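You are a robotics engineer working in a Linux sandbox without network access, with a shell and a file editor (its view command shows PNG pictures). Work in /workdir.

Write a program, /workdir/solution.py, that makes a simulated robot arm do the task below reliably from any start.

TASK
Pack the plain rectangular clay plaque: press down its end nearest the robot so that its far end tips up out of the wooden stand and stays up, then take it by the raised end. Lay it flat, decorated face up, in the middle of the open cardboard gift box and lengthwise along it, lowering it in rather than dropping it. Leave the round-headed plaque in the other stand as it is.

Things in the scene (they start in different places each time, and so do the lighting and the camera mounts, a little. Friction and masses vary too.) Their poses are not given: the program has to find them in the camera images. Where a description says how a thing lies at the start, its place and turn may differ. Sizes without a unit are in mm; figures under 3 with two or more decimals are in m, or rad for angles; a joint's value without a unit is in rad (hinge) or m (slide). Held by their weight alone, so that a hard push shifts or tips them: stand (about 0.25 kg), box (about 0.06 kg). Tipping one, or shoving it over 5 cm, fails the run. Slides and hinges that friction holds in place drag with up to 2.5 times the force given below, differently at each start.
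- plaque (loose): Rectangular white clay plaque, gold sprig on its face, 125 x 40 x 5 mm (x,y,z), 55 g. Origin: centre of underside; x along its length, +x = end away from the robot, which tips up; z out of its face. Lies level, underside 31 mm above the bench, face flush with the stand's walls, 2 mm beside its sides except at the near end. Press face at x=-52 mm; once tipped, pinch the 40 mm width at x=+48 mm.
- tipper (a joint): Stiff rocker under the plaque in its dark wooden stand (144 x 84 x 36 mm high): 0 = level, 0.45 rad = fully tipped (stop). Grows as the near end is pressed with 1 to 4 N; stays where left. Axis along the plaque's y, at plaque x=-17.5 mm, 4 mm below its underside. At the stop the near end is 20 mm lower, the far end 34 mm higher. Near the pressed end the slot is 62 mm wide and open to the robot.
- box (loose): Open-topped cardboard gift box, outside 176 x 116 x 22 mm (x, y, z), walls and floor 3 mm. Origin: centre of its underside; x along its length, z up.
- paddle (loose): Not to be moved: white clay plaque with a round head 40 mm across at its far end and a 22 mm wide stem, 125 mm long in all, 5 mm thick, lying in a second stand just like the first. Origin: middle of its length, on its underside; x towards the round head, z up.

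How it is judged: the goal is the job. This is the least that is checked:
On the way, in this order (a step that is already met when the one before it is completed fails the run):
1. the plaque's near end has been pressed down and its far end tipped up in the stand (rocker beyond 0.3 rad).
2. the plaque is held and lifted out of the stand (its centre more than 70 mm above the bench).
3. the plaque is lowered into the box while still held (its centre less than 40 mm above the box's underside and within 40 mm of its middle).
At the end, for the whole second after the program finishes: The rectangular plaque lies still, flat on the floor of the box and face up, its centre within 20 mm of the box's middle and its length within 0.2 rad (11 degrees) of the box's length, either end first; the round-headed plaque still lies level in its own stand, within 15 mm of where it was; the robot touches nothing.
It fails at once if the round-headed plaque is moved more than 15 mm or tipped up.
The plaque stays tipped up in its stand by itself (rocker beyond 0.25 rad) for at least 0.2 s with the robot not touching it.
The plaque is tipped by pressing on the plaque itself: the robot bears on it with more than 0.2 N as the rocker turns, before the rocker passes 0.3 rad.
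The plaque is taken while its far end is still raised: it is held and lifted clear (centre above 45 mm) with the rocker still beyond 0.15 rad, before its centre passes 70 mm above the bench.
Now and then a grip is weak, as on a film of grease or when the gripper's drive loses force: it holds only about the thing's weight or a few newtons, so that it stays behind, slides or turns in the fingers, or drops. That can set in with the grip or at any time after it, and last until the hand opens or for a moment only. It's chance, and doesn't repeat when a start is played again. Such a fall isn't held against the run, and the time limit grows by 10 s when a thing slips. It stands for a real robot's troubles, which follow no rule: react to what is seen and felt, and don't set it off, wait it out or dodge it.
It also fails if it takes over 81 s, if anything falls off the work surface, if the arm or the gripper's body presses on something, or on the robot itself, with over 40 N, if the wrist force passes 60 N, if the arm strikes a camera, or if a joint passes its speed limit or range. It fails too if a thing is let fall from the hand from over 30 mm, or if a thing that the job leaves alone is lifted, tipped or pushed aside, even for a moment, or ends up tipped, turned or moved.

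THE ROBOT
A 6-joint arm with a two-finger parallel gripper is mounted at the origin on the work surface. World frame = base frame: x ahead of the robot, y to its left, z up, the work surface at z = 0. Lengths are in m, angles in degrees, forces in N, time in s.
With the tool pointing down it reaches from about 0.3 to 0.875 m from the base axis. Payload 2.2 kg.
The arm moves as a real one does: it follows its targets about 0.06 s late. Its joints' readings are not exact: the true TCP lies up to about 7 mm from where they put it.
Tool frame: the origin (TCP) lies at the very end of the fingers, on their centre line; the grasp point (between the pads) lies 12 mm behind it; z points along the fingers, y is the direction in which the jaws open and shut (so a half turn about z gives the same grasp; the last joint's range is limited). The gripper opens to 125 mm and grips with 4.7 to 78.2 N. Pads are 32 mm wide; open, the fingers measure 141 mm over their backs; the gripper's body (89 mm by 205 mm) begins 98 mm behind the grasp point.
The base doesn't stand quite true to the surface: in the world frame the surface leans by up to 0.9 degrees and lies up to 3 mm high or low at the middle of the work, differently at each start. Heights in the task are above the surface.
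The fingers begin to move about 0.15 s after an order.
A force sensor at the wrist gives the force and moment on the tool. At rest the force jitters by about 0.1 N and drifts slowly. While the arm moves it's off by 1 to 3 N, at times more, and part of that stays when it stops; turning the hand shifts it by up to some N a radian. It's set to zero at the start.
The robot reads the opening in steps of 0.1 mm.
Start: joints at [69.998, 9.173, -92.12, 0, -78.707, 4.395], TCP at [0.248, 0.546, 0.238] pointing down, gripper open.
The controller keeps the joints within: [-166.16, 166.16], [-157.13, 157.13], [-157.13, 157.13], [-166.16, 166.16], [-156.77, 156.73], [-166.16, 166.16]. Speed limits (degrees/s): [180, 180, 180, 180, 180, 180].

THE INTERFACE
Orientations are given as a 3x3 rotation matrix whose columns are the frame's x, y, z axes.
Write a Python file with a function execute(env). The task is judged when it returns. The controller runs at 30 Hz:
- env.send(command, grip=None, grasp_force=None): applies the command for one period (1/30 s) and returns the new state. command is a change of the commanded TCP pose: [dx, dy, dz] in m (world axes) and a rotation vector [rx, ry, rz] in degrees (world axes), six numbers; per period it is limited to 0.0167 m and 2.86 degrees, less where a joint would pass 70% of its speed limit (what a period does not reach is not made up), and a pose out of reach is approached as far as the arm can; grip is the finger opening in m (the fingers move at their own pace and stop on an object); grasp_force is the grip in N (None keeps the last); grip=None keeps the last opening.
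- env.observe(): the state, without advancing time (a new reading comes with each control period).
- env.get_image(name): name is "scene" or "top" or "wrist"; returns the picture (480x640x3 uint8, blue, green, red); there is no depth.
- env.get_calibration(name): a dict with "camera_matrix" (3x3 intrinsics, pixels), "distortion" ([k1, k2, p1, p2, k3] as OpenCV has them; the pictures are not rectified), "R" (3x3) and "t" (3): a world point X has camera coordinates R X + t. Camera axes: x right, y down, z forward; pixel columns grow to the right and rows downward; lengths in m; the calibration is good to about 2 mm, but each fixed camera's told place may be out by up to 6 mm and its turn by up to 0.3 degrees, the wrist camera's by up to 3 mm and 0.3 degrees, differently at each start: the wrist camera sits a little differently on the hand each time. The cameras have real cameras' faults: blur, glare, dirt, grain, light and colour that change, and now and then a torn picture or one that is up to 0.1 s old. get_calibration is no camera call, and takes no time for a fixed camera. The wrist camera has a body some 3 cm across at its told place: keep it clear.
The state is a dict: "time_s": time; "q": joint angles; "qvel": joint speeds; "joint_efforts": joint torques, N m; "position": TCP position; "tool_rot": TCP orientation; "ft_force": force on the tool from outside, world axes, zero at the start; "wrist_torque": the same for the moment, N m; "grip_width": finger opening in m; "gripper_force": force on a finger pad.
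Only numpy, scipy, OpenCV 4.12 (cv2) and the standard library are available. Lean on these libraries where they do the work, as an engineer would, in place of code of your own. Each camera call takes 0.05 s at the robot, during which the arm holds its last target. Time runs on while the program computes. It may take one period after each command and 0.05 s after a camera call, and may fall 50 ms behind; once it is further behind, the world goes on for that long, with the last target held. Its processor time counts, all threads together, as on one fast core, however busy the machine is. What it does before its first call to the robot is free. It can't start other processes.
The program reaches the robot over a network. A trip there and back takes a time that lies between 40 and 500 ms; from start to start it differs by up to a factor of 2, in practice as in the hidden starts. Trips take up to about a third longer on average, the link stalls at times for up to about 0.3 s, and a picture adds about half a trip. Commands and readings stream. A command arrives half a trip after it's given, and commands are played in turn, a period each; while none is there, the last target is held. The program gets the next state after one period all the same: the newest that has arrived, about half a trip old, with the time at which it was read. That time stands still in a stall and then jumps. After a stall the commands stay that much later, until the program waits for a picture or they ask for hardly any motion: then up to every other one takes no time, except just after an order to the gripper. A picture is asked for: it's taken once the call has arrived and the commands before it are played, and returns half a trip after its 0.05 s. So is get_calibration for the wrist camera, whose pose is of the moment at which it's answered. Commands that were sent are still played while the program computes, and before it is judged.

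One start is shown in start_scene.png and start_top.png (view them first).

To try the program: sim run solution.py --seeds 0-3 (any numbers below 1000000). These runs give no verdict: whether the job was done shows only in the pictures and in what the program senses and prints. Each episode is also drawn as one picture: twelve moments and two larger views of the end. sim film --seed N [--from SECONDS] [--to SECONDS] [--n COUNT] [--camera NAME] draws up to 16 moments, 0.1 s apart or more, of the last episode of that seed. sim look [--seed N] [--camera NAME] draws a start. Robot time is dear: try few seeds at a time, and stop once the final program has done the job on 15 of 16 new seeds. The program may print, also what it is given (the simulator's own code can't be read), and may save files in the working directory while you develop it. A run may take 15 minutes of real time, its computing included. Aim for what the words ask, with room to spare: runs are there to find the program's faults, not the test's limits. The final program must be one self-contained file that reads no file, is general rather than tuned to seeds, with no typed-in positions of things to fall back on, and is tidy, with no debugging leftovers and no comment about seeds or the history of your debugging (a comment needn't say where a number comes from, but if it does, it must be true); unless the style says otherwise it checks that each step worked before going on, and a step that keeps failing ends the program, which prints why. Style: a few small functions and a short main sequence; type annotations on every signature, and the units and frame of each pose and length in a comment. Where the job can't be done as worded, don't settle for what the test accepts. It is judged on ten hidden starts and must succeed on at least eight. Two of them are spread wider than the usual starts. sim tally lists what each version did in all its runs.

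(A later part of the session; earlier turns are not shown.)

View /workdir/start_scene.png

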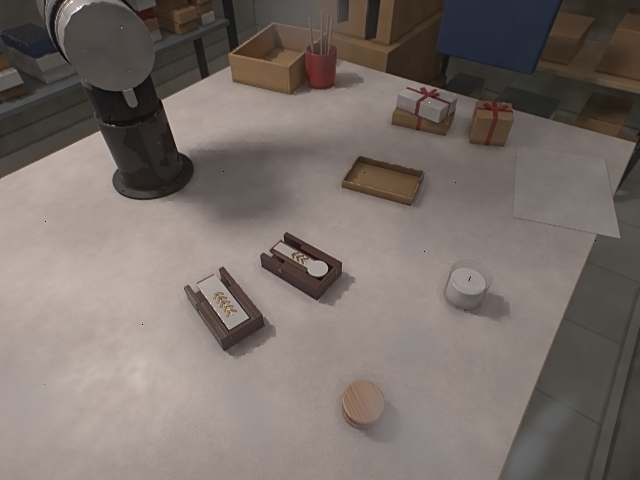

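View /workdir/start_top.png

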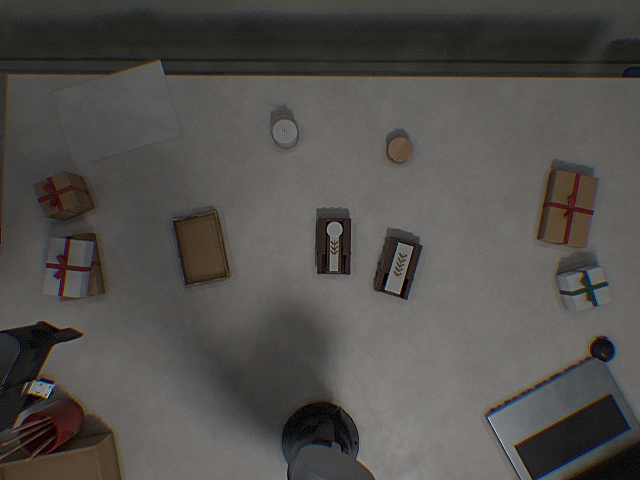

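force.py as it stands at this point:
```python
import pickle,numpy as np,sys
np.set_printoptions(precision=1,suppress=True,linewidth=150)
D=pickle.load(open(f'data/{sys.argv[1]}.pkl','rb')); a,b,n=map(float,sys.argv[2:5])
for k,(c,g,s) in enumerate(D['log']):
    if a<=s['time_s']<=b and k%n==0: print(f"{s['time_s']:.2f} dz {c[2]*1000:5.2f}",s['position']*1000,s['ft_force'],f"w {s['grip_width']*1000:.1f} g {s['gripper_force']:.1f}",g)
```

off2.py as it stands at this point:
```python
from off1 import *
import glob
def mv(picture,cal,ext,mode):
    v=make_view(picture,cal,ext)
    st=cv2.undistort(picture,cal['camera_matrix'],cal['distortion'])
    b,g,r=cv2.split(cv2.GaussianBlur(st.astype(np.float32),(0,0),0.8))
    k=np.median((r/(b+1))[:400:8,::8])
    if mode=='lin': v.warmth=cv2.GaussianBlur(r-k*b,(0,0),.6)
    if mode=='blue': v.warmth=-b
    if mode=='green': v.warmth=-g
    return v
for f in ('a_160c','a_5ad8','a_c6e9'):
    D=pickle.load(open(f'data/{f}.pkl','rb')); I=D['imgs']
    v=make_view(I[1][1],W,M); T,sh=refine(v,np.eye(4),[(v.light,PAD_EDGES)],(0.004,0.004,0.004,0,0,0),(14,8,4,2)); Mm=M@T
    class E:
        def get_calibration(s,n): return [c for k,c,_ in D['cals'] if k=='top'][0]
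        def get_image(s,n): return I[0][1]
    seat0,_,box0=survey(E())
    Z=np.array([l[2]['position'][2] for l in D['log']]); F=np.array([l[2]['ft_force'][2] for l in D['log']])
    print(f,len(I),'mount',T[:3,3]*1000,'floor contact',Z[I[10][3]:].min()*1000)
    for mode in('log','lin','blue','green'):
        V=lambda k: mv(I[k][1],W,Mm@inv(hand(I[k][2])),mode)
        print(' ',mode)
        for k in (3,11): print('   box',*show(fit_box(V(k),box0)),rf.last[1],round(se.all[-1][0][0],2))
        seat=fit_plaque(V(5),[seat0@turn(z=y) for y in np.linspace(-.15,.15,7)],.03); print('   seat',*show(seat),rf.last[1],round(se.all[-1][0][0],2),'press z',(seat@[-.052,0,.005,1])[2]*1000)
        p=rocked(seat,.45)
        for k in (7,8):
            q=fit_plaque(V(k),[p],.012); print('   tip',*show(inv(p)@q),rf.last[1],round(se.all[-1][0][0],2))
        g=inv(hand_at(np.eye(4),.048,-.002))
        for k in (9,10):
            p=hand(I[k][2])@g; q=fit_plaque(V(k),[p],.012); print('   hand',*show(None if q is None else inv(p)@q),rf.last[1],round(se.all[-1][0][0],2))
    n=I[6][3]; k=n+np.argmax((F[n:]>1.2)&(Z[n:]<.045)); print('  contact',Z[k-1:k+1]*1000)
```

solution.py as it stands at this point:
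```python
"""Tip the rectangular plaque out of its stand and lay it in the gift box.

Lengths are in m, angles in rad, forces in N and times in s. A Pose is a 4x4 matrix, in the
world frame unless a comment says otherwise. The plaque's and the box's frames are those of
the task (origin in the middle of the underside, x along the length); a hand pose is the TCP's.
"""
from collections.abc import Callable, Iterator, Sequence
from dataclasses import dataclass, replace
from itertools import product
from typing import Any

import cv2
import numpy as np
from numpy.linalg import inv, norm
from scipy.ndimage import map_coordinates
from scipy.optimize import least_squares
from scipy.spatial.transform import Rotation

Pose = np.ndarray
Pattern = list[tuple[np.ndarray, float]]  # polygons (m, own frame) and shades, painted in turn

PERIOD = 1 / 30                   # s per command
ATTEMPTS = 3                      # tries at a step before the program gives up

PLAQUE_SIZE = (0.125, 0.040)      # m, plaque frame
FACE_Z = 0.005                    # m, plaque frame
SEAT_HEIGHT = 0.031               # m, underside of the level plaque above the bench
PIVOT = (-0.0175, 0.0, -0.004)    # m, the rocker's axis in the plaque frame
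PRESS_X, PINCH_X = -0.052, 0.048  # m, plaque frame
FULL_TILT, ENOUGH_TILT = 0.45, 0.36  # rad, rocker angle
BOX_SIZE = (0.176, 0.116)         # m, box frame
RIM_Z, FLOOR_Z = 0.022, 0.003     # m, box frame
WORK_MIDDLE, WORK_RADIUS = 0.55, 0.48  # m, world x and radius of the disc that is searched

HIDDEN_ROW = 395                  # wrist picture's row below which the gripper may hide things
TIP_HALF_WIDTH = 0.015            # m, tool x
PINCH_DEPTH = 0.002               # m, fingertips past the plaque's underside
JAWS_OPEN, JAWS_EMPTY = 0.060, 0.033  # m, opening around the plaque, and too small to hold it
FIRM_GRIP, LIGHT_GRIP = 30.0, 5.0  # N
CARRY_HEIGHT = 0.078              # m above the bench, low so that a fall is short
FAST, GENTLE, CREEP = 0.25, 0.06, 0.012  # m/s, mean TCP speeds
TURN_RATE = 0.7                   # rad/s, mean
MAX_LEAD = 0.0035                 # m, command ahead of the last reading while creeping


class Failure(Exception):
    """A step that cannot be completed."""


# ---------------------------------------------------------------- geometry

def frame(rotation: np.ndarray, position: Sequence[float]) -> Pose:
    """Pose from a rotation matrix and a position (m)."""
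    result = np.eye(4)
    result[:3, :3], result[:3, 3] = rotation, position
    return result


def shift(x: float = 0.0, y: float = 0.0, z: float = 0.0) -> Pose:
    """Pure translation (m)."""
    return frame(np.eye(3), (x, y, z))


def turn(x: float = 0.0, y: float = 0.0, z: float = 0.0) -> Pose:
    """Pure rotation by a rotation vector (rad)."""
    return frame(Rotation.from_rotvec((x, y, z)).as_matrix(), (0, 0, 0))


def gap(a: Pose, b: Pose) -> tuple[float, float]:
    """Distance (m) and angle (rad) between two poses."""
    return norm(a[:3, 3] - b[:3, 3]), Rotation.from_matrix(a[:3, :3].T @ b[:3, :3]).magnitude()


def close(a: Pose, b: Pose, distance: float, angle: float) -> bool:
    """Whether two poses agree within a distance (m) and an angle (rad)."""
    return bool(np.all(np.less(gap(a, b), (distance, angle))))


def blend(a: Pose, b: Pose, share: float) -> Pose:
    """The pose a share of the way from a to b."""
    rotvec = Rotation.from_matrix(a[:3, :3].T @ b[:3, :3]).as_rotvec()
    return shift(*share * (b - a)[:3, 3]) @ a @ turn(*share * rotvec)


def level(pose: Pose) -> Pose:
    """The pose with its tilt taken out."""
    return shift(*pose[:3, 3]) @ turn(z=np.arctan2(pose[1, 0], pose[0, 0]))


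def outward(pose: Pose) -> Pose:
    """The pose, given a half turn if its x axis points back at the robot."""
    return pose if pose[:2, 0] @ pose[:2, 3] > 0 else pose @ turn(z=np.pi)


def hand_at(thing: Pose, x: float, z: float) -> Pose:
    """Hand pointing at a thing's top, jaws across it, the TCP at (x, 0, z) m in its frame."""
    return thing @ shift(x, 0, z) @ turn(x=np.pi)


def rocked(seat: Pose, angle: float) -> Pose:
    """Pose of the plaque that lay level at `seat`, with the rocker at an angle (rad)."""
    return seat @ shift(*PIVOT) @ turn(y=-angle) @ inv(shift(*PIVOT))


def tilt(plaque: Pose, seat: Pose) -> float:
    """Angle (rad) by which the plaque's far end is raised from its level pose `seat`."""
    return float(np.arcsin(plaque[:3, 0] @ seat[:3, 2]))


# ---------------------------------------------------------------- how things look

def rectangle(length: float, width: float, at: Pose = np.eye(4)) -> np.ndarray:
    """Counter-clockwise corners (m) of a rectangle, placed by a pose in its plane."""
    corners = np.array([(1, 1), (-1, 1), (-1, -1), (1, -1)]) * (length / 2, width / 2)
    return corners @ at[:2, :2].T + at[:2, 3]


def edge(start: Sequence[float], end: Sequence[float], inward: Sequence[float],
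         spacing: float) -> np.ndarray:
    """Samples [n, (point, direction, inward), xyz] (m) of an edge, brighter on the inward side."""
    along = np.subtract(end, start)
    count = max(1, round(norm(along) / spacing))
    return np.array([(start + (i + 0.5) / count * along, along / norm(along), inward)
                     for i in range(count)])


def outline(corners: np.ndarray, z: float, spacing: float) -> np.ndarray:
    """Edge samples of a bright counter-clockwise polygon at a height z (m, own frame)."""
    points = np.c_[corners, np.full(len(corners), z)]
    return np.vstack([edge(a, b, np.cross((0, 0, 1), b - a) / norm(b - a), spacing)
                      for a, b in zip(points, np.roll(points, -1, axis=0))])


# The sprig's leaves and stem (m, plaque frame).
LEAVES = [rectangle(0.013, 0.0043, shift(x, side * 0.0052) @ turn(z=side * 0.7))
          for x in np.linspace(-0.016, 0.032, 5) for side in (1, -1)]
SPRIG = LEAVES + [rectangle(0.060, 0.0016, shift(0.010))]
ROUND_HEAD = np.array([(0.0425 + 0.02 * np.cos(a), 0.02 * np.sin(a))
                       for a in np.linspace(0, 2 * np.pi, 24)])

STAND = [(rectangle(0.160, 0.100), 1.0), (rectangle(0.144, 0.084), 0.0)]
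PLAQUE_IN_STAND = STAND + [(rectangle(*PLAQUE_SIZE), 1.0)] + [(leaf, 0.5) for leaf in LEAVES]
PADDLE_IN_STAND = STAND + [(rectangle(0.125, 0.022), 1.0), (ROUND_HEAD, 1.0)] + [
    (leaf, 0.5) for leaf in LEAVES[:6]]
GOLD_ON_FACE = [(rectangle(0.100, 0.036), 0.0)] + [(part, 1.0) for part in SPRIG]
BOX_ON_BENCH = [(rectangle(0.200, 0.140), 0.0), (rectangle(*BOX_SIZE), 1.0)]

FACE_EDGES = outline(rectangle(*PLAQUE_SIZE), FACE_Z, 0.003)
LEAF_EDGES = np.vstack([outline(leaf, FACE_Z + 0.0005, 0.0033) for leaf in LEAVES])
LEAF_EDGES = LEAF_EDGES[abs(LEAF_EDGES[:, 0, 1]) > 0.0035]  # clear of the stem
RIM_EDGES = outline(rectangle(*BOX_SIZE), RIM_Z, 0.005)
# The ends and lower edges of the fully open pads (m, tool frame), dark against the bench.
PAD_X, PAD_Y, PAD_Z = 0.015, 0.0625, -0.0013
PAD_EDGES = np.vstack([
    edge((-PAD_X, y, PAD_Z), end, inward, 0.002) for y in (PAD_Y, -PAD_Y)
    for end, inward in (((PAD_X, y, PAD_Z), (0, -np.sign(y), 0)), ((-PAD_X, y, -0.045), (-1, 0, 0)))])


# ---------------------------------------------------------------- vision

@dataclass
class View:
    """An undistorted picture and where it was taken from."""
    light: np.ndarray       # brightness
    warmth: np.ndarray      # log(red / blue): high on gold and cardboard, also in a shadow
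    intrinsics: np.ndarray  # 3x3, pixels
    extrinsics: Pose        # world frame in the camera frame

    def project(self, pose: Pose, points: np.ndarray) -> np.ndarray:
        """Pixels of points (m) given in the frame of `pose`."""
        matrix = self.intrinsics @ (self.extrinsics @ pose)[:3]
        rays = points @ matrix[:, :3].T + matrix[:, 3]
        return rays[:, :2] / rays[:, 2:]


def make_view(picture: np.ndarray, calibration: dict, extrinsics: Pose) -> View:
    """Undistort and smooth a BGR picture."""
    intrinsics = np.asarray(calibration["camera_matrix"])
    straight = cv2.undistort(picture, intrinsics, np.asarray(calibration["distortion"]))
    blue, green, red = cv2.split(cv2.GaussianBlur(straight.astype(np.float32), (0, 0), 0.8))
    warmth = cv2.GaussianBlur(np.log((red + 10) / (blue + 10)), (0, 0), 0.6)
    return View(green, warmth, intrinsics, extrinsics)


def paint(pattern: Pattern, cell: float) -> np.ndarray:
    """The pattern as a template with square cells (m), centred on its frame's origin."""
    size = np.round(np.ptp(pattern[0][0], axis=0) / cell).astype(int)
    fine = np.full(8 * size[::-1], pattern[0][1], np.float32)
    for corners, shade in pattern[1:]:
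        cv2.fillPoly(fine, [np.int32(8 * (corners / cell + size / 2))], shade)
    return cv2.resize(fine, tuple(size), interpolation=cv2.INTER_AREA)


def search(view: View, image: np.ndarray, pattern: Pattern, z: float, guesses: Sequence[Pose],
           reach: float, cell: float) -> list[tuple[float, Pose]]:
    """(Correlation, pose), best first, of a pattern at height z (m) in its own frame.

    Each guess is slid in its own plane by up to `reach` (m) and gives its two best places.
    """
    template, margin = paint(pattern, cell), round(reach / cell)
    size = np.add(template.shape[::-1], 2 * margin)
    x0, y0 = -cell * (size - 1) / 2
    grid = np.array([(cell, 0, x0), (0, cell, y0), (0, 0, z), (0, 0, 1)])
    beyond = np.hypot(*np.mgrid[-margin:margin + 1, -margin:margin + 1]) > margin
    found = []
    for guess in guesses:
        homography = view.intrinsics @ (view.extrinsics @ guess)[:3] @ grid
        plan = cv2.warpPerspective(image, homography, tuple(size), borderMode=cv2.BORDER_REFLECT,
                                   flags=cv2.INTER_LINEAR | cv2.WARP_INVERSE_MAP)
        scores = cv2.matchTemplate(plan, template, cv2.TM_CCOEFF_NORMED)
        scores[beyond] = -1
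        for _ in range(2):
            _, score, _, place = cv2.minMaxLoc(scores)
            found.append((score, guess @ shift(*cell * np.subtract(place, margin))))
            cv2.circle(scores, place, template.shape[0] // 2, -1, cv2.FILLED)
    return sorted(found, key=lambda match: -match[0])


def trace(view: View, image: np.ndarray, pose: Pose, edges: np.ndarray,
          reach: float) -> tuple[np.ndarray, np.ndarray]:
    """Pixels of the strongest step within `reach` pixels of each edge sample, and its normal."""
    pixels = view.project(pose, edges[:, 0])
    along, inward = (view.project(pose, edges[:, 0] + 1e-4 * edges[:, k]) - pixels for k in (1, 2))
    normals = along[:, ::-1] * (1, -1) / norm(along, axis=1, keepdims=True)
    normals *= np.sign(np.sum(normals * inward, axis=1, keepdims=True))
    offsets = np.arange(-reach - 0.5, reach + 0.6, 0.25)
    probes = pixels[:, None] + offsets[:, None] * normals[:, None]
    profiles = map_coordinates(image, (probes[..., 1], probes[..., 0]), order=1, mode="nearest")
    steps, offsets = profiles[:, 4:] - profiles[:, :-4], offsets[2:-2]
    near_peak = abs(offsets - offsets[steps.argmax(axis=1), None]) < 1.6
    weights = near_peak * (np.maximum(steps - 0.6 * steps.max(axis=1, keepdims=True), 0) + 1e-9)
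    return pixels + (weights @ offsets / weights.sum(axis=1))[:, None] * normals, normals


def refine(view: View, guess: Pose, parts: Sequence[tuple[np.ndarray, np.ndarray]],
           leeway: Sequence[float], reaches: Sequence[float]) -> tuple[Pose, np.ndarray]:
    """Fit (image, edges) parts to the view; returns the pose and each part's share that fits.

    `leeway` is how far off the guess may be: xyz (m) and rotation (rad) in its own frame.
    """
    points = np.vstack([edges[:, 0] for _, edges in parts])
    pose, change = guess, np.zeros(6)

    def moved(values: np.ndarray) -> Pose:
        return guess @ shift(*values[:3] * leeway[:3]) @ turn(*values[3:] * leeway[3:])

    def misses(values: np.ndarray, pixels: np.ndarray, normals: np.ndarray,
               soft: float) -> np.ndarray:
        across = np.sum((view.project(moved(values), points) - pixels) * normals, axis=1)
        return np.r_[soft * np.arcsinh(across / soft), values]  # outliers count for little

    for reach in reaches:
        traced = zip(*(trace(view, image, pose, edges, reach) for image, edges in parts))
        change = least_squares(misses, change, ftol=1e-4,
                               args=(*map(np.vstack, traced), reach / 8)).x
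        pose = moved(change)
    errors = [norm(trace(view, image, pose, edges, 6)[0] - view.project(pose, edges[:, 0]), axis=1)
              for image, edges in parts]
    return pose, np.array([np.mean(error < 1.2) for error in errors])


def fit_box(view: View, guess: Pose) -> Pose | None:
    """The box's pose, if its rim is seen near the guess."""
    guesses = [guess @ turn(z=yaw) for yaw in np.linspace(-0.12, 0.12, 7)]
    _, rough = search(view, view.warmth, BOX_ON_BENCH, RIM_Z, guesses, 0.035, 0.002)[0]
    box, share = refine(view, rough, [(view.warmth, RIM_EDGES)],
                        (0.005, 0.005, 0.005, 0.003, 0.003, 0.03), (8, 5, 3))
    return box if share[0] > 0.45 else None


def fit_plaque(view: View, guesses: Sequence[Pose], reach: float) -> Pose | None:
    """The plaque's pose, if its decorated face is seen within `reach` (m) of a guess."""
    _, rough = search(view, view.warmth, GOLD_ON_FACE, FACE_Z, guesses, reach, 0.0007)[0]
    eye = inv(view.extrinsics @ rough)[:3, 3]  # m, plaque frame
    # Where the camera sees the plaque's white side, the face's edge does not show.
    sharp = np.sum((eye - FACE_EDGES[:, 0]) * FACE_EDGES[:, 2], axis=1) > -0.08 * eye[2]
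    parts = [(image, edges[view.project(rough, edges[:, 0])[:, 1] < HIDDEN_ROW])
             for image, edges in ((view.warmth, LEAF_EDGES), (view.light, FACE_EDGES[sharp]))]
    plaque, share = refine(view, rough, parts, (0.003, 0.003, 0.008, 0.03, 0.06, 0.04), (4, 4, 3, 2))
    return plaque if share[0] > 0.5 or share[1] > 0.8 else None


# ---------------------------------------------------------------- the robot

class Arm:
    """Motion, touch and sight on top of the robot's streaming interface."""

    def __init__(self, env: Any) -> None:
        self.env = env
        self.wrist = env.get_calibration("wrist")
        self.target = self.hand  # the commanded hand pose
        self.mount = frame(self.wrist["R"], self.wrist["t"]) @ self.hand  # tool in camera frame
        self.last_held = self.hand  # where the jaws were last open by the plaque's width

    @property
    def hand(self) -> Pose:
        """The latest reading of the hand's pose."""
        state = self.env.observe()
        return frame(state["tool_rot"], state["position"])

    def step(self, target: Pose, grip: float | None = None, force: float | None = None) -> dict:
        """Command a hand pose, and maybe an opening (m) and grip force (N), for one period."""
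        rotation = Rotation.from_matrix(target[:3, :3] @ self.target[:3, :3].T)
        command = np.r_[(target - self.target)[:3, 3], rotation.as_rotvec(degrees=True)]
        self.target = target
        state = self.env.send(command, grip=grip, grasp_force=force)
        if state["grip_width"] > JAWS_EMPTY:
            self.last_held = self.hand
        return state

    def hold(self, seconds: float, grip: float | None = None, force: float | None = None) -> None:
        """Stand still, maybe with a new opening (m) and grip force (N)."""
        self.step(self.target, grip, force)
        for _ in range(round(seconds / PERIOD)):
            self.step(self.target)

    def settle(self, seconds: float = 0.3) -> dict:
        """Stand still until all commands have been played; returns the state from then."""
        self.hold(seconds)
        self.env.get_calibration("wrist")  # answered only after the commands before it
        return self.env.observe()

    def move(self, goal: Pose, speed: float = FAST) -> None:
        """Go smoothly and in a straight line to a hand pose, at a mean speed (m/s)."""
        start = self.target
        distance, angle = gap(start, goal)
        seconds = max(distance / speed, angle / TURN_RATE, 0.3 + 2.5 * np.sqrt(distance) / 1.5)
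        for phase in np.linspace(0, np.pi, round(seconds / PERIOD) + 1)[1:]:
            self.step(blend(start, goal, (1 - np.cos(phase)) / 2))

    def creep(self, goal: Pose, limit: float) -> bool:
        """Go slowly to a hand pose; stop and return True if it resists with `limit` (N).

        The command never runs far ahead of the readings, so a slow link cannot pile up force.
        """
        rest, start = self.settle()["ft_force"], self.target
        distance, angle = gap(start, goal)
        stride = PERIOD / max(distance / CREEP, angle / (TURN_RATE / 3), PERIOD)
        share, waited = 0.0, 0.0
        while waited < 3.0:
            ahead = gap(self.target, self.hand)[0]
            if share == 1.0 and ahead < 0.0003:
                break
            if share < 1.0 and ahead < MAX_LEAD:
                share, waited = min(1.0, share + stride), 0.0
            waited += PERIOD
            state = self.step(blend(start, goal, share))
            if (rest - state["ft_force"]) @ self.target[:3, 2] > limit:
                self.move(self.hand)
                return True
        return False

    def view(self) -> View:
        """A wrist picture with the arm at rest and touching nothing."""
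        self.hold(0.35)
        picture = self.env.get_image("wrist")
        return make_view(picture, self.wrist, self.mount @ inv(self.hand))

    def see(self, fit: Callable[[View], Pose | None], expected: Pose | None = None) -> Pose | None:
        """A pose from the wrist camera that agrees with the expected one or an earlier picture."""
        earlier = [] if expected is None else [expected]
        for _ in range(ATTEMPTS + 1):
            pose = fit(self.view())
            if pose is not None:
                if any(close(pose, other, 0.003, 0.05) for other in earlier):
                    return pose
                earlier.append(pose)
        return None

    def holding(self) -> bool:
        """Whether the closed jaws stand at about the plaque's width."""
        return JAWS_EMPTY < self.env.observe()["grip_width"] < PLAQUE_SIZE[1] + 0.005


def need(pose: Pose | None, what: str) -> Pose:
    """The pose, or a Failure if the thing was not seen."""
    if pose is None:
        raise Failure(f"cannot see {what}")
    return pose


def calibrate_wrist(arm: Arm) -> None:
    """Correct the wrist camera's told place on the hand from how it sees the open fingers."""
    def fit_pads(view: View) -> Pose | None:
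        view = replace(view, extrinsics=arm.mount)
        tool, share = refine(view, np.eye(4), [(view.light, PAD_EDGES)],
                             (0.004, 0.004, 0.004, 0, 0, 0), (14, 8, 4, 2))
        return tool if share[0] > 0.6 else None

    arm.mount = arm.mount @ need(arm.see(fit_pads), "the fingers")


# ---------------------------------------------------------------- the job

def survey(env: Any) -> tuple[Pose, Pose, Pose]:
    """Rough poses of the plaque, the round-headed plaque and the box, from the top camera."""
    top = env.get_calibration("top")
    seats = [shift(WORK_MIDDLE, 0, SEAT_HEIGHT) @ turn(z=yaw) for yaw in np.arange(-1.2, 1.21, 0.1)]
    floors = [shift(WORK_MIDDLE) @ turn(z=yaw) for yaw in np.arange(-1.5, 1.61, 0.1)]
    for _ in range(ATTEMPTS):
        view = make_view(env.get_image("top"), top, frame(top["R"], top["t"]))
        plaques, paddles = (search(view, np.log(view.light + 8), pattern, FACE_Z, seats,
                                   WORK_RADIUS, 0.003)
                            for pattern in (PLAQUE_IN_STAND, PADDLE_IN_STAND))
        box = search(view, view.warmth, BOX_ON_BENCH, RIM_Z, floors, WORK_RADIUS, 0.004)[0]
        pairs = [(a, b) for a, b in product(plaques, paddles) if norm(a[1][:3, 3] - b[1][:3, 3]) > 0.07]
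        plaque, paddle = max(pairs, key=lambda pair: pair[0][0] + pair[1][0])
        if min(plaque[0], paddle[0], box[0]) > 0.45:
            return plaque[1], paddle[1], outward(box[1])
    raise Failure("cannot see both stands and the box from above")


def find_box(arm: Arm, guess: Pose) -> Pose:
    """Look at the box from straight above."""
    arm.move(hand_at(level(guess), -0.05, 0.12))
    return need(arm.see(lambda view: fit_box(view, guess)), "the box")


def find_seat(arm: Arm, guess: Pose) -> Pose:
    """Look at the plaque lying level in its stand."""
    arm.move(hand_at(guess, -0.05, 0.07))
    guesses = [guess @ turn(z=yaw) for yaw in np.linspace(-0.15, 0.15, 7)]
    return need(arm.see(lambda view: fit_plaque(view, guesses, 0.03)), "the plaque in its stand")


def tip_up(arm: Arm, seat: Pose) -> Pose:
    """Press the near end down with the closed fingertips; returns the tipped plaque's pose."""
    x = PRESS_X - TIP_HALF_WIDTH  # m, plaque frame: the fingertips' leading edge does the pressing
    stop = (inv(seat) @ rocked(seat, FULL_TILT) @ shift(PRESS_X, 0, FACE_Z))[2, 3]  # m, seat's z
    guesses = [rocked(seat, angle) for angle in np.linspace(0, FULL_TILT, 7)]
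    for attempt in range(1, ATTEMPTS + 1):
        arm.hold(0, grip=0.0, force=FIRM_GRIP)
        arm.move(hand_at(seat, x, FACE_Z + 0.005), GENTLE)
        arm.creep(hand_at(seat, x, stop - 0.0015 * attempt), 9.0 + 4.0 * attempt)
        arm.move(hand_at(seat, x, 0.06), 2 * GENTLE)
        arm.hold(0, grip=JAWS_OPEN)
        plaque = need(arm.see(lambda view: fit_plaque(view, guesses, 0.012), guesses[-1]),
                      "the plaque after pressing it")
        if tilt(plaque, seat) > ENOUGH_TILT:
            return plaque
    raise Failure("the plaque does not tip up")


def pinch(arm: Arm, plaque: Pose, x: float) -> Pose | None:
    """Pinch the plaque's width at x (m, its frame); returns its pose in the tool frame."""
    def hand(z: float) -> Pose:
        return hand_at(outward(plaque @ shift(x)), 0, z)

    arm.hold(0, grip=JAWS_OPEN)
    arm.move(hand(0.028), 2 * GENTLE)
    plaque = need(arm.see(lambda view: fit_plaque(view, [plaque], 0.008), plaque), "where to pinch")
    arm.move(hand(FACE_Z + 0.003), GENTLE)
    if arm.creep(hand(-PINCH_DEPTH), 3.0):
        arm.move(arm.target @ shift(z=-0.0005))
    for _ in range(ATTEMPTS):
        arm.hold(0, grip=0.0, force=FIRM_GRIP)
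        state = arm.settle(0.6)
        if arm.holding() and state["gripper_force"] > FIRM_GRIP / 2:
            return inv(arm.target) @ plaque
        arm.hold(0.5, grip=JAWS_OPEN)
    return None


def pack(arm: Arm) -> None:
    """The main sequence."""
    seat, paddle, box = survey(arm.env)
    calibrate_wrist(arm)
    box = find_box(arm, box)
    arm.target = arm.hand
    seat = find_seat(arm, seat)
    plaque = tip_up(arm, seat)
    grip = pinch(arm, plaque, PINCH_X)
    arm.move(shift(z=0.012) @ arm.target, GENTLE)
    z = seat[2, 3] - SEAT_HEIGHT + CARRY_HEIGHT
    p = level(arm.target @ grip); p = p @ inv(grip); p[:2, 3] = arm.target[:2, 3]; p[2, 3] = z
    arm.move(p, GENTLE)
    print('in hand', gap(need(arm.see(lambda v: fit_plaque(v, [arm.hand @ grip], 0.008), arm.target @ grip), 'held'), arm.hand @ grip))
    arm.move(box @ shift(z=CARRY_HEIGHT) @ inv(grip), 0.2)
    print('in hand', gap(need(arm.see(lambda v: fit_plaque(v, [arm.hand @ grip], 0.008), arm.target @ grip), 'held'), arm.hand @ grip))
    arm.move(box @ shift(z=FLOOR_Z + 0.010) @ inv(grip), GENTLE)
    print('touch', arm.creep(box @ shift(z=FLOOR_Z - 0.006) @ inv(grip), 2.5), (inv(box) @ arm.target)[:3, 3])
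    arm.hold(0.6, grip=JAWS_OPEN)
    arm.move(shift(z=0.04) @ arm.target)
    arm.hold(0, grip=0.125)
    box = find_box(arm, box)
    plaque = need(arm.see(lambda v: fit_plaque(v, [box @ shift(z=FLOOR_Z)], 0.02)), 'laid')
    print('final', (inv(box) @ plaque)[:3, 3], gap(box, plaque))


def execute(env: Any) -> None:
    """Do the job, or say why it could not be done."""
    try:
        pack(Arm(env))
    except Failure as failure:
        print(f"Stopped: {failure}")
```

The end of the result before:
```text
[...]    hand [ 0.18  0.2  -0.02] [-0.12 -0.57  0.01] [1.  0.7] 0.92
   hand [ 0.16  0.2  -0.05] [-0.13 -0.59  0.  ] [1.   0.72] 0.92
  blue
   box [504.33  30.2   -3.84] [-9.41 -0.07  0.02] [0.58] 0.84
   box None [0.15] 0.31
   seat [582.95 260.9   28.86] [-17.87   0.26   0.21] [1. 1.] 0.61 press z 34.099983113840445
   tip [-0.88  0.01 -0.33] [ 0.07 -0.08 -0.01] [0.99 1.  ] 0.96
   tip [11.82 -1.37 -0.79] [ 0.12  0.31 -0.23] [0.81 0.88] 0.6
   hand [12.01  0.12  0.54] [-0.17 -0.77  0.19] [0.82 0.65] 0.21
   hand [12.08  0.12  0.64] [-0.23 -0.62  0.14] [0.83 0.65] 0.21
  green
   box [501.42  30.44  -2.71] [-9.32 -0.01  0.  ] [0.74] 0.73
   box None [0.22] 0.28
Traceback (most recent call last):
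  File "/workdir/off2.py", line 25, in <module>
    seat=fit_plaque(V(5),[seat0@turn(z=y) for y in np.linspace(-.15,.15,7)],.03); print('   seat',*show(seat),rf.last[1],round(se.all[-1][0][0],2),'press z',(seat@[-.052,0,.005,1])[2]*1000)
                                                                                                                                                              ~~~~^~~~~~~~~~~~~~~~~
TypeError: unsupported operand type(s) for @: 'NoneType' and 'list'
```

```bash
cd /workdir; sed -i "s/('log','lin','blue','green')/('log','lin')/; s/for k in (3,11)/for k in (3,-1)/" off2.py; python3 off2.py
```

```text
a_160c 17 mount [-3.42  0.27 -0.33] floor contact -0.9912573074199182
  log
   box [504.69  32.99  -4.84] [-9.39 -0.06  0.02] [1.] 0.73
   box [507.39  40.99  -5.05] [-7.64 -0.03  0.03] [1.] 0.66
   seat [582.98 260.89  28.68] [-17.86   0.5    0.03] [0.97 1.  ] 0.93 press z 34.13254177792272
   tip [-0.66  0.01 -0.15] [-0.01 -0.11  0.09] [0.89 1.  ] 0.93
   tip [ 0.25 -1.37 -1.21] [-0.03 -1.36  0.05] [0.94 1.  ] 0.89
   hand [ 0.23  0.21 -0.03] [-0.22 -0.6  -0.06] [0.94 0.7 ] 0.91
   hand [ 0.21  0.21 -0.03] [-0.22 -0.58 -0.07] [0.94 0.72] 0.91
  lin
   box [504.74  33.11  -4.64] [-9.34 -0.02  0.03] [1.] 0.73
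   box [507.43  41.12  -4.78] [-7.6  -0.    0.03] [1.] 0.63
   seat [582.96 260.9   28.75] [-17.85   0.34  -0.  ] [1. 1.] 0.92 press z 34.06124168763803
   tip [-0.77 -0.01 -0.18] [-0.03 -0.14 -0.21] [1. 1.] 0.93
   tip [ 0.26 -1.39 -1.37] [-0.05 -1.39  0.04] [1. 1.] 0.87
   hand [ 0.18  0.2  -0.02] [-0.12 -0.57  0.01] [1.  0.7] 0.92
   hand [ 0.16  0.2  -0.05] [-0.13 -0.59  0.  ] [1.   0.72] 0.92
  contact [34.44 34.4 ]
a_5ad8 15 mount [-1.11 -0.25 -2.08] floor contact -1.4354650601101464
  log
   box [537.51 275.16 -12.85] [ 1.24  0.04 -0.03] [0.84] 0.89
   box [540.04 282.25 -12.4 ] [ 3.82  0.04 -0.04] [0.9] 0.69
   seat [ 416.07 -202.07   22.27] [-5.87 -0.28  0.21] [0.91 1.  ] 0.9 press z 27.017897502873392
   tip [-1.12 -0.2   0.17] [-0.4   0.08  0.11] [0.83 1.  ] 0.92
   tip [-0.69 -1.17 -0.46] [-0.28 -0.83 -0.02] [0.86 1.  ] 0.9
   hand [-0.51 -0.08 -0.92] [ 0.37 -0.32 -0.12] [0.98 0.7 ] 0.9
   hand [-0.81 -0.1  -1.46] [ 0.39 -0.38 -0.01] [1.   0.76] 0.9
  lin
   box [540.46 277.41  -4.95] [ 1.33 -0.06 -0.01] [1.] 0.87
   box [542.49 284.5   -5.36] [ 3.85 -0.06  0.02] [1.] 0.7
   seat [ 416.03 -202.08   22.34] [-5.89 -0.48  0.27] [1. 1.] 0.9 press z 26.896352617228544
   tip [-1.49 -0.19  0.05] [-0.35 -0.12 -0.06] [1. 1.] 0.93
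   tip [-0.74 -1.19 -0.64] [-0.22 -0.87 -0.04] [1. 1.] 0.9
   hand [-0.63 -0.12 -1.45] [ 0.43 -1.24 -0.11] [1.   0.72] 0.88
   hand [-0.77 -0.13 -1.61] [ 0.46 -1.   -0.09] [1.   0.76] 0.9
  contact [27.2  26.73]
a_c6e9 15 mount [-0.63 -0.1   1.47] floor contact 1.4949514955885126
  log
   box [550.46 -59.83  -8.5 ] [ 0.16  0.04 -0.01] [0.68] 0.87
   box [551.74 -67.23  -7.84] [-2.44  0.03  0.01] [0.68] 0.66
   seat [663.98 236.85  27.09] [-8.71  1.41  0.04] [0.93 1.  ] 0.93 press z 33.37023556379079
   tip [-1.79  0.07  0.36] [ 0.29 -0.28 -0.21] [1. 1.] 0.94
   tip [-1.52 -1.97  0.1 ] [ 0.49 -1.1  -0.07] [1. 1.] 0.85
   hand [-0.32  0.12 -2.11] [ 0.06 -0.96 -0.06] [1.   0.85] 0.81
   hand [-1.06  0.22 -2.84] [-0.07 -0.59  0.  ] [1. 1.] 0.53
  lin
   box [549.22 -60.93  -1.79] [ 0.33  0.09 -0.  ] [1.] 0.92
   box [550.51 -68.01  -1.76] [-2.28  0.09  0.02] [1.] 0.67
   seat [663.87 236.85  27.35] [-8.73  0.7   0.14] [1. 1.] 0.93 press z 32.98432933342321
   tip [-1.75  0.1   0.13] [ 0.35  0.4  -0.22] [1. 1.] 0.94
   tip [-1.52 -1.95 -0.07] [ 0.54 -0.3  -0.08] [1. 1.] 0.92
   hand [-0.69  0.01 -2.33] [ 0.08 -1.03 -0.14] [1.   0.83] 0.86
   hand [-1.22  0.21 -3.03] [-0.04 -0.88  0.17] [1.   0.98] 0.85
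  contact [33.89 33.41]
```

```bash
cd /workdir; python3 force.py a_5ad8 0 5 6 | head -24; python3 - <<'E'
s=open('solution.py').read()
s=s.replace("from collections.abc import Callable, Iterator, Sequence","from collections.abc import Callable, Sequence")
s=s.replace('''    warmth: np.ndarray      # log(red / blue): high on gold and cardboard, also in a shadow''','''    warmth: np.ndarray      # red over the bench's grey: high on gold and cardboard''')
s=s.replace('''    warmth = cv2.GaussianBlur(np.log((red + 10) / (blue + 10)), (0, 0), 0.6)
''','''    balance = np.median((red / (blue + 1))[:HIDDEN_ROW:8, ::8])
    warmth = cv2.GaussianBlur(red - balance * blue, (0, 0), 0.6)
''')
s=s.replace('''    plaque, share = refine(view, rough, parts, (0.003, 0.003, 0.008, 0.03, 0.06, 0.04), (4, 4, 3, 2))
    return plaque if share[0] > 0.5 or share[1] > 0.8 else None
''','''    if min(len(edges) for _, edges in parts) < 20:
        return None
    plaque, share = refine(view, rough, parts, (0.004, 0.004, 0.01, 0.06, 0.1, 0.05), (4, 4, 3, 2))
    return plaque if share[0] > 0.6 or share[1] > 0.85 else None


def fit_loose_plaque(view: View, place: Pose, paddle: Pose) -> Pose | None:
    """The plaque's pose, if it lies or leans face up near a place on the bench."""
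    guesses = [place @ shift(z=z) @ turn(z=yaw)
               for z in (0.005, 0.035) for yaw in np.arange(0, 2 * np.pi, 0.12)]
    matches = search(view, view.warmth, GOLD_ON_FACE, FACE_Z, guesses, 0.13, 0.0018)
    rough = next(pose for _, pose in matches if norm((pose - paddle)[:2, 3]) > 0.035)
    guesses = [rough @ shift(z=z) @ turn(z=yaw) @ turn(roll, pitch) for z, yaw, roll, pitch
               in product((-0.015, 0, 0.015), (-0.05, 0.05), (-0.3, 0, 0.3), np.linspace(-0.5, 0.5, 5))]
    return fit_plaque(view, guesses, 0.012)
''')
a=s.index('    def move(self'); b=s.index('def need(')
s=s[:a]+'''    def move(self, goal: Pose, speed: float = FAST) -> None:
        """Go smoothly and in a straight line to a hand pose, at a mean speed (m/s)."""
        start = self.target
        distance, angle = gap(start, goal)
        seconds = max(distance / speed, angle / TURN_RATE, np.sqrt(distance / ACCELERATION), 0.2)
        for phase in np.linspace(0, np.pi, round(seconds / PERIOD) + 1)[1:]:
            self.step(blend(start, goal, (1 - np.cos(phase)) / 2))

    def creep(self, goal: Pose, limit: float) -> bool:
        """Go slowly to a hand pose. If the fingers meet `limit` (N), ease off and return True.

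        The command never runs far ahead of the readings, so a slow link cannot pile up force.
        """
        rest, start = self.settle()["ft_force"], self.target
        distance, angle = gap(start, goal)
        stride = PERIOD / max(distance / CREEP, angle / (TURN_RATE / 3), PERIOD)
        share, waited = 0.0, 0.0
        while waited < 2.0:
            arrived = share == 1.0
            if gap(self.target, self.hand)[0] < MAX_LEAD:
                share, waited = min(1.0, share + stride), 0.0
            waited += PERIOD
            state = self.settle() if arrived else self.step(blend(start, goal, share))
            if (rest - state["ft_force"]) @ self.target[:3, 2] > limit:
                self.move(self.hand @ shift(z=-EASE_OFF))
                return True
            if arrived:
                return False
        raise Failure("the arm does not follow its commands")

    def views(self, count: int) -> Iterator[View]:
        """Up to `count` wrist pictures, with the arm at rest and touching nothing."""
        self.hold(0.35)
        for _ in range(count):
            picture = self.env.get_image("wrist")
            yield make_view(picture, self.wrist, self.mount @ inv(self.hand))
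        
    def see(self, fit: Callable[[View], Pose | None], expected: Pose | None = None) -> Pose | None:
        """A pose from the wrist camera that agrees with the expected one or an earlier picture."""
        earlier = [] if expected is None else [expected]
        for pose in map(fit, self.views(ATTEMPTS + 1)):
            if pose is not None:
                if any(close(pose, other, 0.004, 0.06) for other in earlier):
                    return pose
                earlier.append(pose)
        return None

    def resync(self) -> None:
        """Take the hand's pose at rest as the commanded one, which cannot be read."""
        self.settle()
        self.target = self.hand

    def holding(self) -> bool:
        """Whether the jaws stand at about the plaque's width."""
        return abs(self.env.observe()["grip_width"] - PLAQUE_SIZE[1]) < 0.005


'''+s[b:]
s=s.replace("from collections.abc import Callable, Sequence","from collections.abc import Callable, Iterator, Sequence")
s=s.replace('''        if state["grip_width"] > JAWS_EMPTY:''','''        if self.holding():''')
s=s.replace("self.last_held = self.hand  # where the jaws were last open by the plaque's width","self.last_held = self.hand  # where the jaws last stood at the plaque's width")
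s=s.replace("JAWS_OPEN, JAWS_EMPTY = 0.060, 0.033  # m, opening around the plaque, and too small to hold it","JAWS_AJAR, JAWS_WIDE = 0.058, 0.125  # m, opening around the plaque, and for a clear view")
s=s.replace("JAWS_OPEN","JAWS_AJAR")
s=s.replace("CARRY_HEIGHT = 0.078              # m above the bench, low so that a fall is short","LIFT_HEIGHT, ARRIVE_HEIGHT = 0.080, 0.058  # m, TCP above the bench: low, so a fall is short")
s=s.replace("MAX_LEAD =","ACCELERATION = 0.25               # m/s^2, distance over the square of a move's shortest time\nEASE_OFF = 0.0008                 # m, retreat that unloads a contact\nMAX_LEAD =",1)
a=s.index('def find_box(')
s=s[:a]+'''def find_box(arm: Arm, guess: Pose) -> Pose:
    """Look at the box from straight above."""
    arm.move(hand_at(guess, LOOK_X, 0.12))
    return need(arm.see(lambda view: fit_box(view, guess), guess), "the box")


def find_seat(arm: Arm, guess: Pose) -> Pose:
    """Look at the plaque lying level in its stand."""
    arm.move(hand_at(guess, LOOK_X, 0.07))
    guesses = [guess @ turn(z=yaw) for yaw in np.linspace(-0.15, 0.15, 7)]
    return need(arm.see(lambda view: fit_plaque(view, guesses, 0.03)), "the plaque in its stand")


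def find_again(arm: Arm, places: Sequence[Pose], paddle: Pose) -> Pose:
    """Look for the plaque, once it is out of the hand, around each place on the bench in turn."""
    for place in places:
        arm.move(hand_at(place, LOOK_X, 0.12))
        plaque = arm.see(lambda view: fit_loose_plaque(view, place, paddle), place @ shift(z=FLOOR_Z))
        if plaque is not None:
            return plaque
    raise Failure("cannot see the plaque face up where it left the hand")


def tip_up(arm: Arm, seat: Pose) -> Pose:
    """Press the near end down with the closed fingertips; returns the tipped plaque's pose."""
    x = PRESS_X - PAD_X  # m, plaque frame: the fingertips' leading edge does the pressing
    stop = (inv(seat) @ rocked(seat, FULL_TILT) @ shift(PRESS_X, 0, FACE_Z))[2, 3]  # m, seat's z
    guesses = [rocked(seat, angle) for angle in np.linspace(0, FULL_TILT, 7)]
    for attempt in range(1, ATTEMPTS + 1):
        arm.hold(0.2, grip=0.0, force=FIRM_GRIP)
        arm.move(hand_at(seat, x, FACE_Z + 0.005), GENTLE)
        arm.creep(hand_at(seat, x, stop - 0.001 * attempt ** 2), 9.0 + 4.0 * attempt)
        arm.move(hand_at(seat, x, 0.06))
        arm.hold(0, grip=JAWS_AJAR)
        plaque = need(arm.see(lambda view: fit_plaque(view, guesses, 0.012), guesses[-1]),
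                      "the plaque after pressing it")
        if tilt(plaque, seat) > ENOUGH_TILT:
            return plaque
    raise Failure("the plaque does not tip up")


def pinch(arm: Arm, plaque: Pose, x: float) -> Pose:
    """Pinch the plaque x m outward of its middle; returns the plaque's pose in the tool frame."""
    arm.hold(0, grip=JAWS_AJAR)
    arm.move(hand_at(outward(plaque), x, 0.028))
    seen = need(arm.see(lambda view: fit_plaque(view, [plaque], 0.008), plaque), "where to pinch")
    body = seen @ inv(plaque) @ outward(plaque)
    arm.move(hand_at(body, x, FACE_Z + 0.002), GENTLE)
    arm.creep(hand_at(body, x, -PINCH_DEPTH), TOUCH)
    for _ in range(ATTEMPTS):
        arm.hold(0, grip=0.0, force=FIRM_GRIP)
        if arm.settle(0.5)["gripper_force"] > FIRM_GRIP / 2 and arm.holding():
            return inv(arm.target) @ seen
        arm.hold(0.5, grip=JAWS_AJAR)
    arm.move(arm.target @ shift(z=-0.04))
    raise Failure("the fingers get no firm hold of the plaque")


def sits_right(arm: Arm, grip: Pose) -> bool:
    """Whether the plaque is still in the hand at the pose `grip` (tool frame)."""
    for view in arm.views(2):
        if not arm.holding():
            return False
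        seen = fit_plaque(view, [arm.hand @ grip], 0.015)
        if seen is not None and close(seen, arm.hand @ grip, 0.007, 0.08):
            return True
    return False


def route(start: Pose, goal: Pose, x: float, obstacles: Sequence[Pose]) -> list[Pose]:
    """Hand poses on a straight line: its ends, and the last one short of each stand or box.

    A plaque that has swung down in the fingers is noticed there before it can shove anything.
    """
    line = [blend(start, goal, share) for share in np.linspace(0, 1, 60)]
    spine = np.array([(end - x, 0, 0, 1) for end in np.linspace(-0.5, 0.5, 5) * PLAQUE_SIZE[0]]).T
    keep_out = np.array(BOX_SIZE)[:, None] / 2 + 0.045  # m, obstacle's frame
    stops = {0, len(line) - 1}
    for thing in obstacles:
        over = [np.all(abs(inv(thing) @ hand @ spine)[:2] < keep_out, axis=0).any() for hand in line]
        first = int(np.argmax(over))
        if gap(start, line[first])[0] > 0.05:
            stops.add(first - 1)
    return [line[index] for index in sorted(stops)]


def set_down(arm: Arm, goal: Pose) -> None:
    """Lower a plaque that has turned, in a grip light enough to let it swing back flat."""
    arm.hold(0, force=LIGHT_GRIP)
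    arm.creep(goal, 2 * TOUCH)


def lower(arm: Arm, box: Pose, x: float) -> None:
    """Lower the plaque, held x m outward of its middle, until the box's floor is felt."""
    arm.move(hand_at(box, x, FLOOR_Z + 0.008), GENTLE)
    for depth in (0.001, 0.003, 0.006):
        if arm.creep(hand_at(box, x, FLOOR_Z - depth), TOUCH):
            break
    if (inv(box) @ arm.target)[2, 3] > FLOOR_Z + 0.004:
        set_down(arm, hand_at(box, x, FLOOR_Z - 0.001))


def transfer(arm: Arm, plaque: Pose, paddle: Pose, box: Pose, bench: float) -> tuple[bool, Pose]:
    """Take the plaque to the box's floor, from where the bench is at world z `bench` (m).

    Returns whether it got there in the hand, and the place on the bench where it was last held.
    """
    slope = outward(plaque)[2, 0]
    x = PINCH_X * np.sign(slope) if abs(slope) > 0.15 else 0.0  # the raised end, else the middle
    grip = pinch(arm, plaque, x)
    pinched = arm.target
    start = hand_at(on_bench(pinched, bench), 0, LIFT_HEIGHT)
    arm.move(shift(z=0.012) @ pinched, GENTLE)
    laid = False
    for index, stop in enumerate(route(start, hand_at(box, x, ARRIVE_HEIGHT), x, (paddle, box))):
        arm.move(stop, CARRY if index else GENTLE)
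        if not sits_right(arm, grip):
            print("The plaque slipped; taking it afresh.")
            if arm.holding():
                set_down(arm, stop @ shift(z=LIFT_HEIGHT + 0.005) if index else pinched)
            break
    else:
        lower(arm, box, x)
        laid = arm.holding()
    return laid, on_bench(arm.last_held @ shift(-x), bench)


def let_go(arm: Arm) -> None:
    """Open the fingers and draw them back."""
    arm.hold(0.2)
    arm.hold(0.5, grip=JAWS_AJAR)
    arm.move(arm.target @ shift(z=-0.04))
    arm.hold(0, grip=JAWS_WIDE)


def pack(arm: Arm) -> None:
    """The main sequence; after a slip the plaque is found again and taken afresh."""
    seat, paddle, box = survey(arm.env)
    calibrate_wrist(arm)
    box = find_box(arm, box)
    arm.resync()
    seat = plaque = find_seat(arm, seat)
    bench = seat[2, 3] - SEAT_HEIGHT  # m, world z
    for _ in range(ATTEMPTS):
        angle = tilt(plaque, seat)
        if angle < ENOUGH_TILT and close(plaque, rocked(seat, angle), 0.010, 0.12):
            plaque = tip_up(arm, seat)
        laid, place = transfer(arm, plaque, paddle, box, bench)
        let_go(arm)
        places = [blend(place, on_bench(seat, bench), share) for share in (0.0, 0.5, 1.0)]
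        plaque = find_again(arm, [box] if laid else places, paddle)
        if gap(plaque, box)[0] < BOX_SIZE[0]:
            box = find_box(arm, box)
        if laid and close(outward(plaque), box @ shift(z=FLOOR_Z), 0.012, 0.12):
            print("The plaque lies in the box.")
            return
    raise Failure("the plaque keeps ending up out of place")


def execute(env: Any) -> None:
    """Do the job, or say why it could not be done."""
    try:
        pack(Arm(env))
    except Failure as failure:
        print(f"Stopped: {failure}.")
'''
s=s.replace('''def outward(''','''def on_bench(pose: Pose, bench: float) -> Pose:
    """The level pose of the same heading straight below, at world z `bench` (m)."""
    return shift(*pose[:2, 3], bench) @ turn(z=np.arctan2(pose[1, 0], pose[0, 0]))


def outward(''')
a=s.index('def level('); b=s.index('def on_bench('); s=s[:a]+s[b:]
s=s.replace("TIP_HALF_WIDTH = 0.015            # m, tool x\n","LOOK_X = -0.05                    # m, TCP along a thing's x that puts the camera over it\n")
s=s.replace("FIRM_GRIP, LIGHT_GRIP = 30.0, 5.0  # N","FIRM_GRIP, LIGHT_GRIP = 30.0, 5.0  # N\nTOUCH = 2.5                       # N on the fingertips that counts as contact")
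s=s.replace("FAST, GENTLE, CREEP = 0.25, 0.06, 0.012","FAST, CARRY, GENTLE, CREEP = 0.25, 0.18, 0.06, 0.012")
s=s.replace("        \n    def see","\n    def see")
open('solution.py','w').write(s)
E
cat > mk.sh <<'E'
#!/bin/bash
# development build: solution + recorder + step log (+ optional fault file)
cat solution.py rec.py > dev.py
cat >> dev.py <<F
np.set_printoptions(precision=1,suppress=True)
_env=[None]
def _show(r):
    if isinstance(r,np.ndarray) and r.shape==(4,4): return f"{r[:3,3]*1000} {Rotation.from_matrix(r[:3,:3]).as_euler('ZYX',degrees=True)}"
    if isinstance(r,tuple): return ' | '.join(_show(x) for x in r)
    return str(r)
def _wrap(name):
    f=globals()[name]
    def g(*a):
        r=f(*a); st=_env[0].observe(); print(f"{st['time_s']:5.1f} {name} {_show(r) if r is not None else st['position']*1000}"); return r
    globals()[name]=g
for _n in 'find_box find_seat find_again tip_up pinch sits_right set_down lower'.split(): _wrap(_n)
_execute=execute
def execute(env):
    env=_env[0]=Rec(env)
    try: _execute(env)
    finally: env.save('$1')
F
[ -n "$2" ] && cat $2 >> dev.py
true
E
./mk.sh b; sim run dev.py --seeds 5-8
```

```text
0.64 dz  0.00 [245.1 541.2 229. ] [-0.  -0.3 -0.7] w 125.0 g 0.0 None
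0.87 dz  0.00 [245.1 541.3 229.1] [ 0.1 -0.3 -0.7] w 125.0 g 0.0 None
1.33 dz  0.00 [245.1 541.3 229.2] [ 0.  -0.3 -0.7] w 125.0 g 0.0 None
1.55 dz  0.00 [245.1 541.3 229.2] [ 0.1 -0.4 -0.6] w 125.0 g 0.0 None
2.08 dz -0.56 [245.1 541.3 229.1] [-0.1 -0.2 -0.7] w 125.0 g 0.0 None
2.27 dz -1.81 [245.1 541.3 229.2] [-0.3  0.4 -1. ] w 125.0 g 0.0 None
2.45 dz -2.80 [256.4 533.6 230. ] [-1.1  0.5  0.4] w 125.0 g 0.0 None
2.67 dz -3.37 [289.8 499.  218.8] [-0.1  0.9 -1.4] w 125.0 g 0.0 None
2.88 dz -3.46 [331.2 453.6 201. ] [-0.2 -0.6 -1.2] w 125.0 g 0.0 None
3.08 dz -3.04 [378.8 401.6 180.6] [-1.9 -1.1 -0.4] w 125.0 g 0.0 None
3.27 dz -2.18 [425.7 350.7 161.3] [ 0.7 -0.2 -1.1] w 125.0 g 0.0 None
3.47 dz -0.99 [463.1 309.3 144.6] [ 0.4 -0.6 -0.5] w 125.0 g 0.0 None
3.65 dz  0.00 [486.1 281.1 132. ] [ 0.9 -1.6 -0.8] w 125.0 g 0.0 None
3.88 dz  0.00 [498.3 271.9 128.9] [ 0.3 -0.8 -0.9] w 125.0 g 0.0 None
4.37 dz  0.00 [498.8 273.5 129.8] [-0.1 -0.4 -0.6] w 125.0 g 0.0 None
4.57 dz  0.00 [498.8 273.5 129.8] [-0.2 -0.3 -0.4] w 125.0 g 0.0 None
seed 5: ran (31.05 s, 0.61 s of it while the program computed)
  peaks (forces smoothed over 0.04 s; joint_speed as a share of its limit): {'wrist_N': 12.31, 'joint_speed': 0.39}
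  printed:
      6.1 find_box [ 485.4 -299.    -8.4] [-6.9  0.   0. ]
      8.6 find_seat [437.  -56.1  25.7] [-8.2  0.1  0.5]
     14.0 tip_up [432.8 -55.9  32.5] [ -8.5 -25.6   0.1]
     18.2 pinch [-48.   0.  -2.] [  0.   0. 180.]
     19.7 sits_right True
     21.1 sits_right True
     22.5 sits_right True
     25.2 lower [ 533.1 -304.9   -5.5]
     28.5 find_again [ 486.7 -292.5   -6. ] [-4.7  0.1  0.6]
     29.6 find_box [ 487.  -291.9   -8.4] [-4.7  0.1  0.1]
    The plaque lies in the box.
    saved b_a33c
seed 6: ran (35.75 s, 0.62 s of it while the program computed)
  peaks (forces smoothed over 0.04 s; joint_speed as a share of its limit): {'wrist_N': 6.86, 'joint_speed': 0.45}
  printed:
      6.8 find_box [ 661.6 -255.6   -4.4] [11.   0.1  0. ]
     10.2 find_seat [546.8  97.3  29.5] [-2.   0.9  0.3]
     16.4 tip_up [541.9  97.   34.5] [ -2.  -23.9  -0.2]
     21.1 pinch [-48.   0.  -2.] [   0.    0. -180.]
     22.7 sits_right True
     24.9 sits_right True
     26.4 sits_right True
     29.4 lower [ 708.8 -246.5   -1.7]
     32.9 find_again [ 661.7 -248.3   -1.3] [13.1  1.3  0.3]
     34.3 find_box [ 661.2 -248.6   -4.6] [13.3  0.1  0.1]
    The plaque lies in the box.
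    saved b_2148
seed 7: ran (39.66 s, 0.55 s of it while the program computed)
  peaks (forces smoothed over 0.04 s; joint_speed as a share of its limit): {'wrist_N': 30.21, 'joint_speed': 0.46}
  printed:
      4.6 find_box [411.4 334.6  -0.7] [-5.3  0.   0. ]
      7.9 find_seat [594.6 -69.2  27.4] [-21.2   0.4   0.2]
     13.7 tip_up [589.4 -67.6  33.6] [-21.6 -25.4   0.6]
     18.1 pinch [-48.   0.  -2.] [   0.    0. -180.]
     19.6 sits_right True
     22.2 sits_right True
     23.7 sits_right True
     26.0 lower [459.7 330.2   4.3]
     29.2 find_again [412.5 339.4   4.2] [-3.1 -1.6 11. ]
     30.5 find_box [412.8 338.8  -0.7] [-2.8  0.1  0. ]
    Stopped: the fingers get no firm hold of the plaque.
    saved b_d10d
seed 8: ran (44.55 s, 0.56 s of it while the program computed)
  peaks (forces smoothed over 0.04 s; joint_speed as a share of its limit): {'wrist_N': 17.22, 'joint_speed': 0.48}
  printed:
      6.0 find_box [ 448.1 -127.    -3.3] [-6.3  0.1 -0. ]
      9.4 find_seat [495.1 313.   26.6] [32.4  0.4  0.3]
     15.6 tip_up [491.3 310.4  33.1] [ 32.4 -25.    0.1]
     20.4 pinch [-48.   0.  -2.] [  0.   0. 180.]
     22.1 sits_right True
     23.4 sits_right True
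     25.6 sits_right True
     27.1 sits_right True
     30.3 lower [ 495.8 -132.2   -0.5]
     33.6 find_again [ 446.9 -130.     0.8] [-7.7  0.4 -9.5]
     34.6 find_box [ 448.  -130.9   -3.4] [-8.   0.2 -0. ]
    Stopped: the fingers get no firm hold of the plaque.
    saved b_e8d8
seed 5 drawn, picture: /workdir/pics/film_9_5.png
seed 6 drawn, picture: /workdir/pics/film_9_6.png
seed 7 drawn, picture: /workdir/pics/film_9_7.png
seed 8 drawn, picture: /workdir/pics/film_9_8.png
4 run
```

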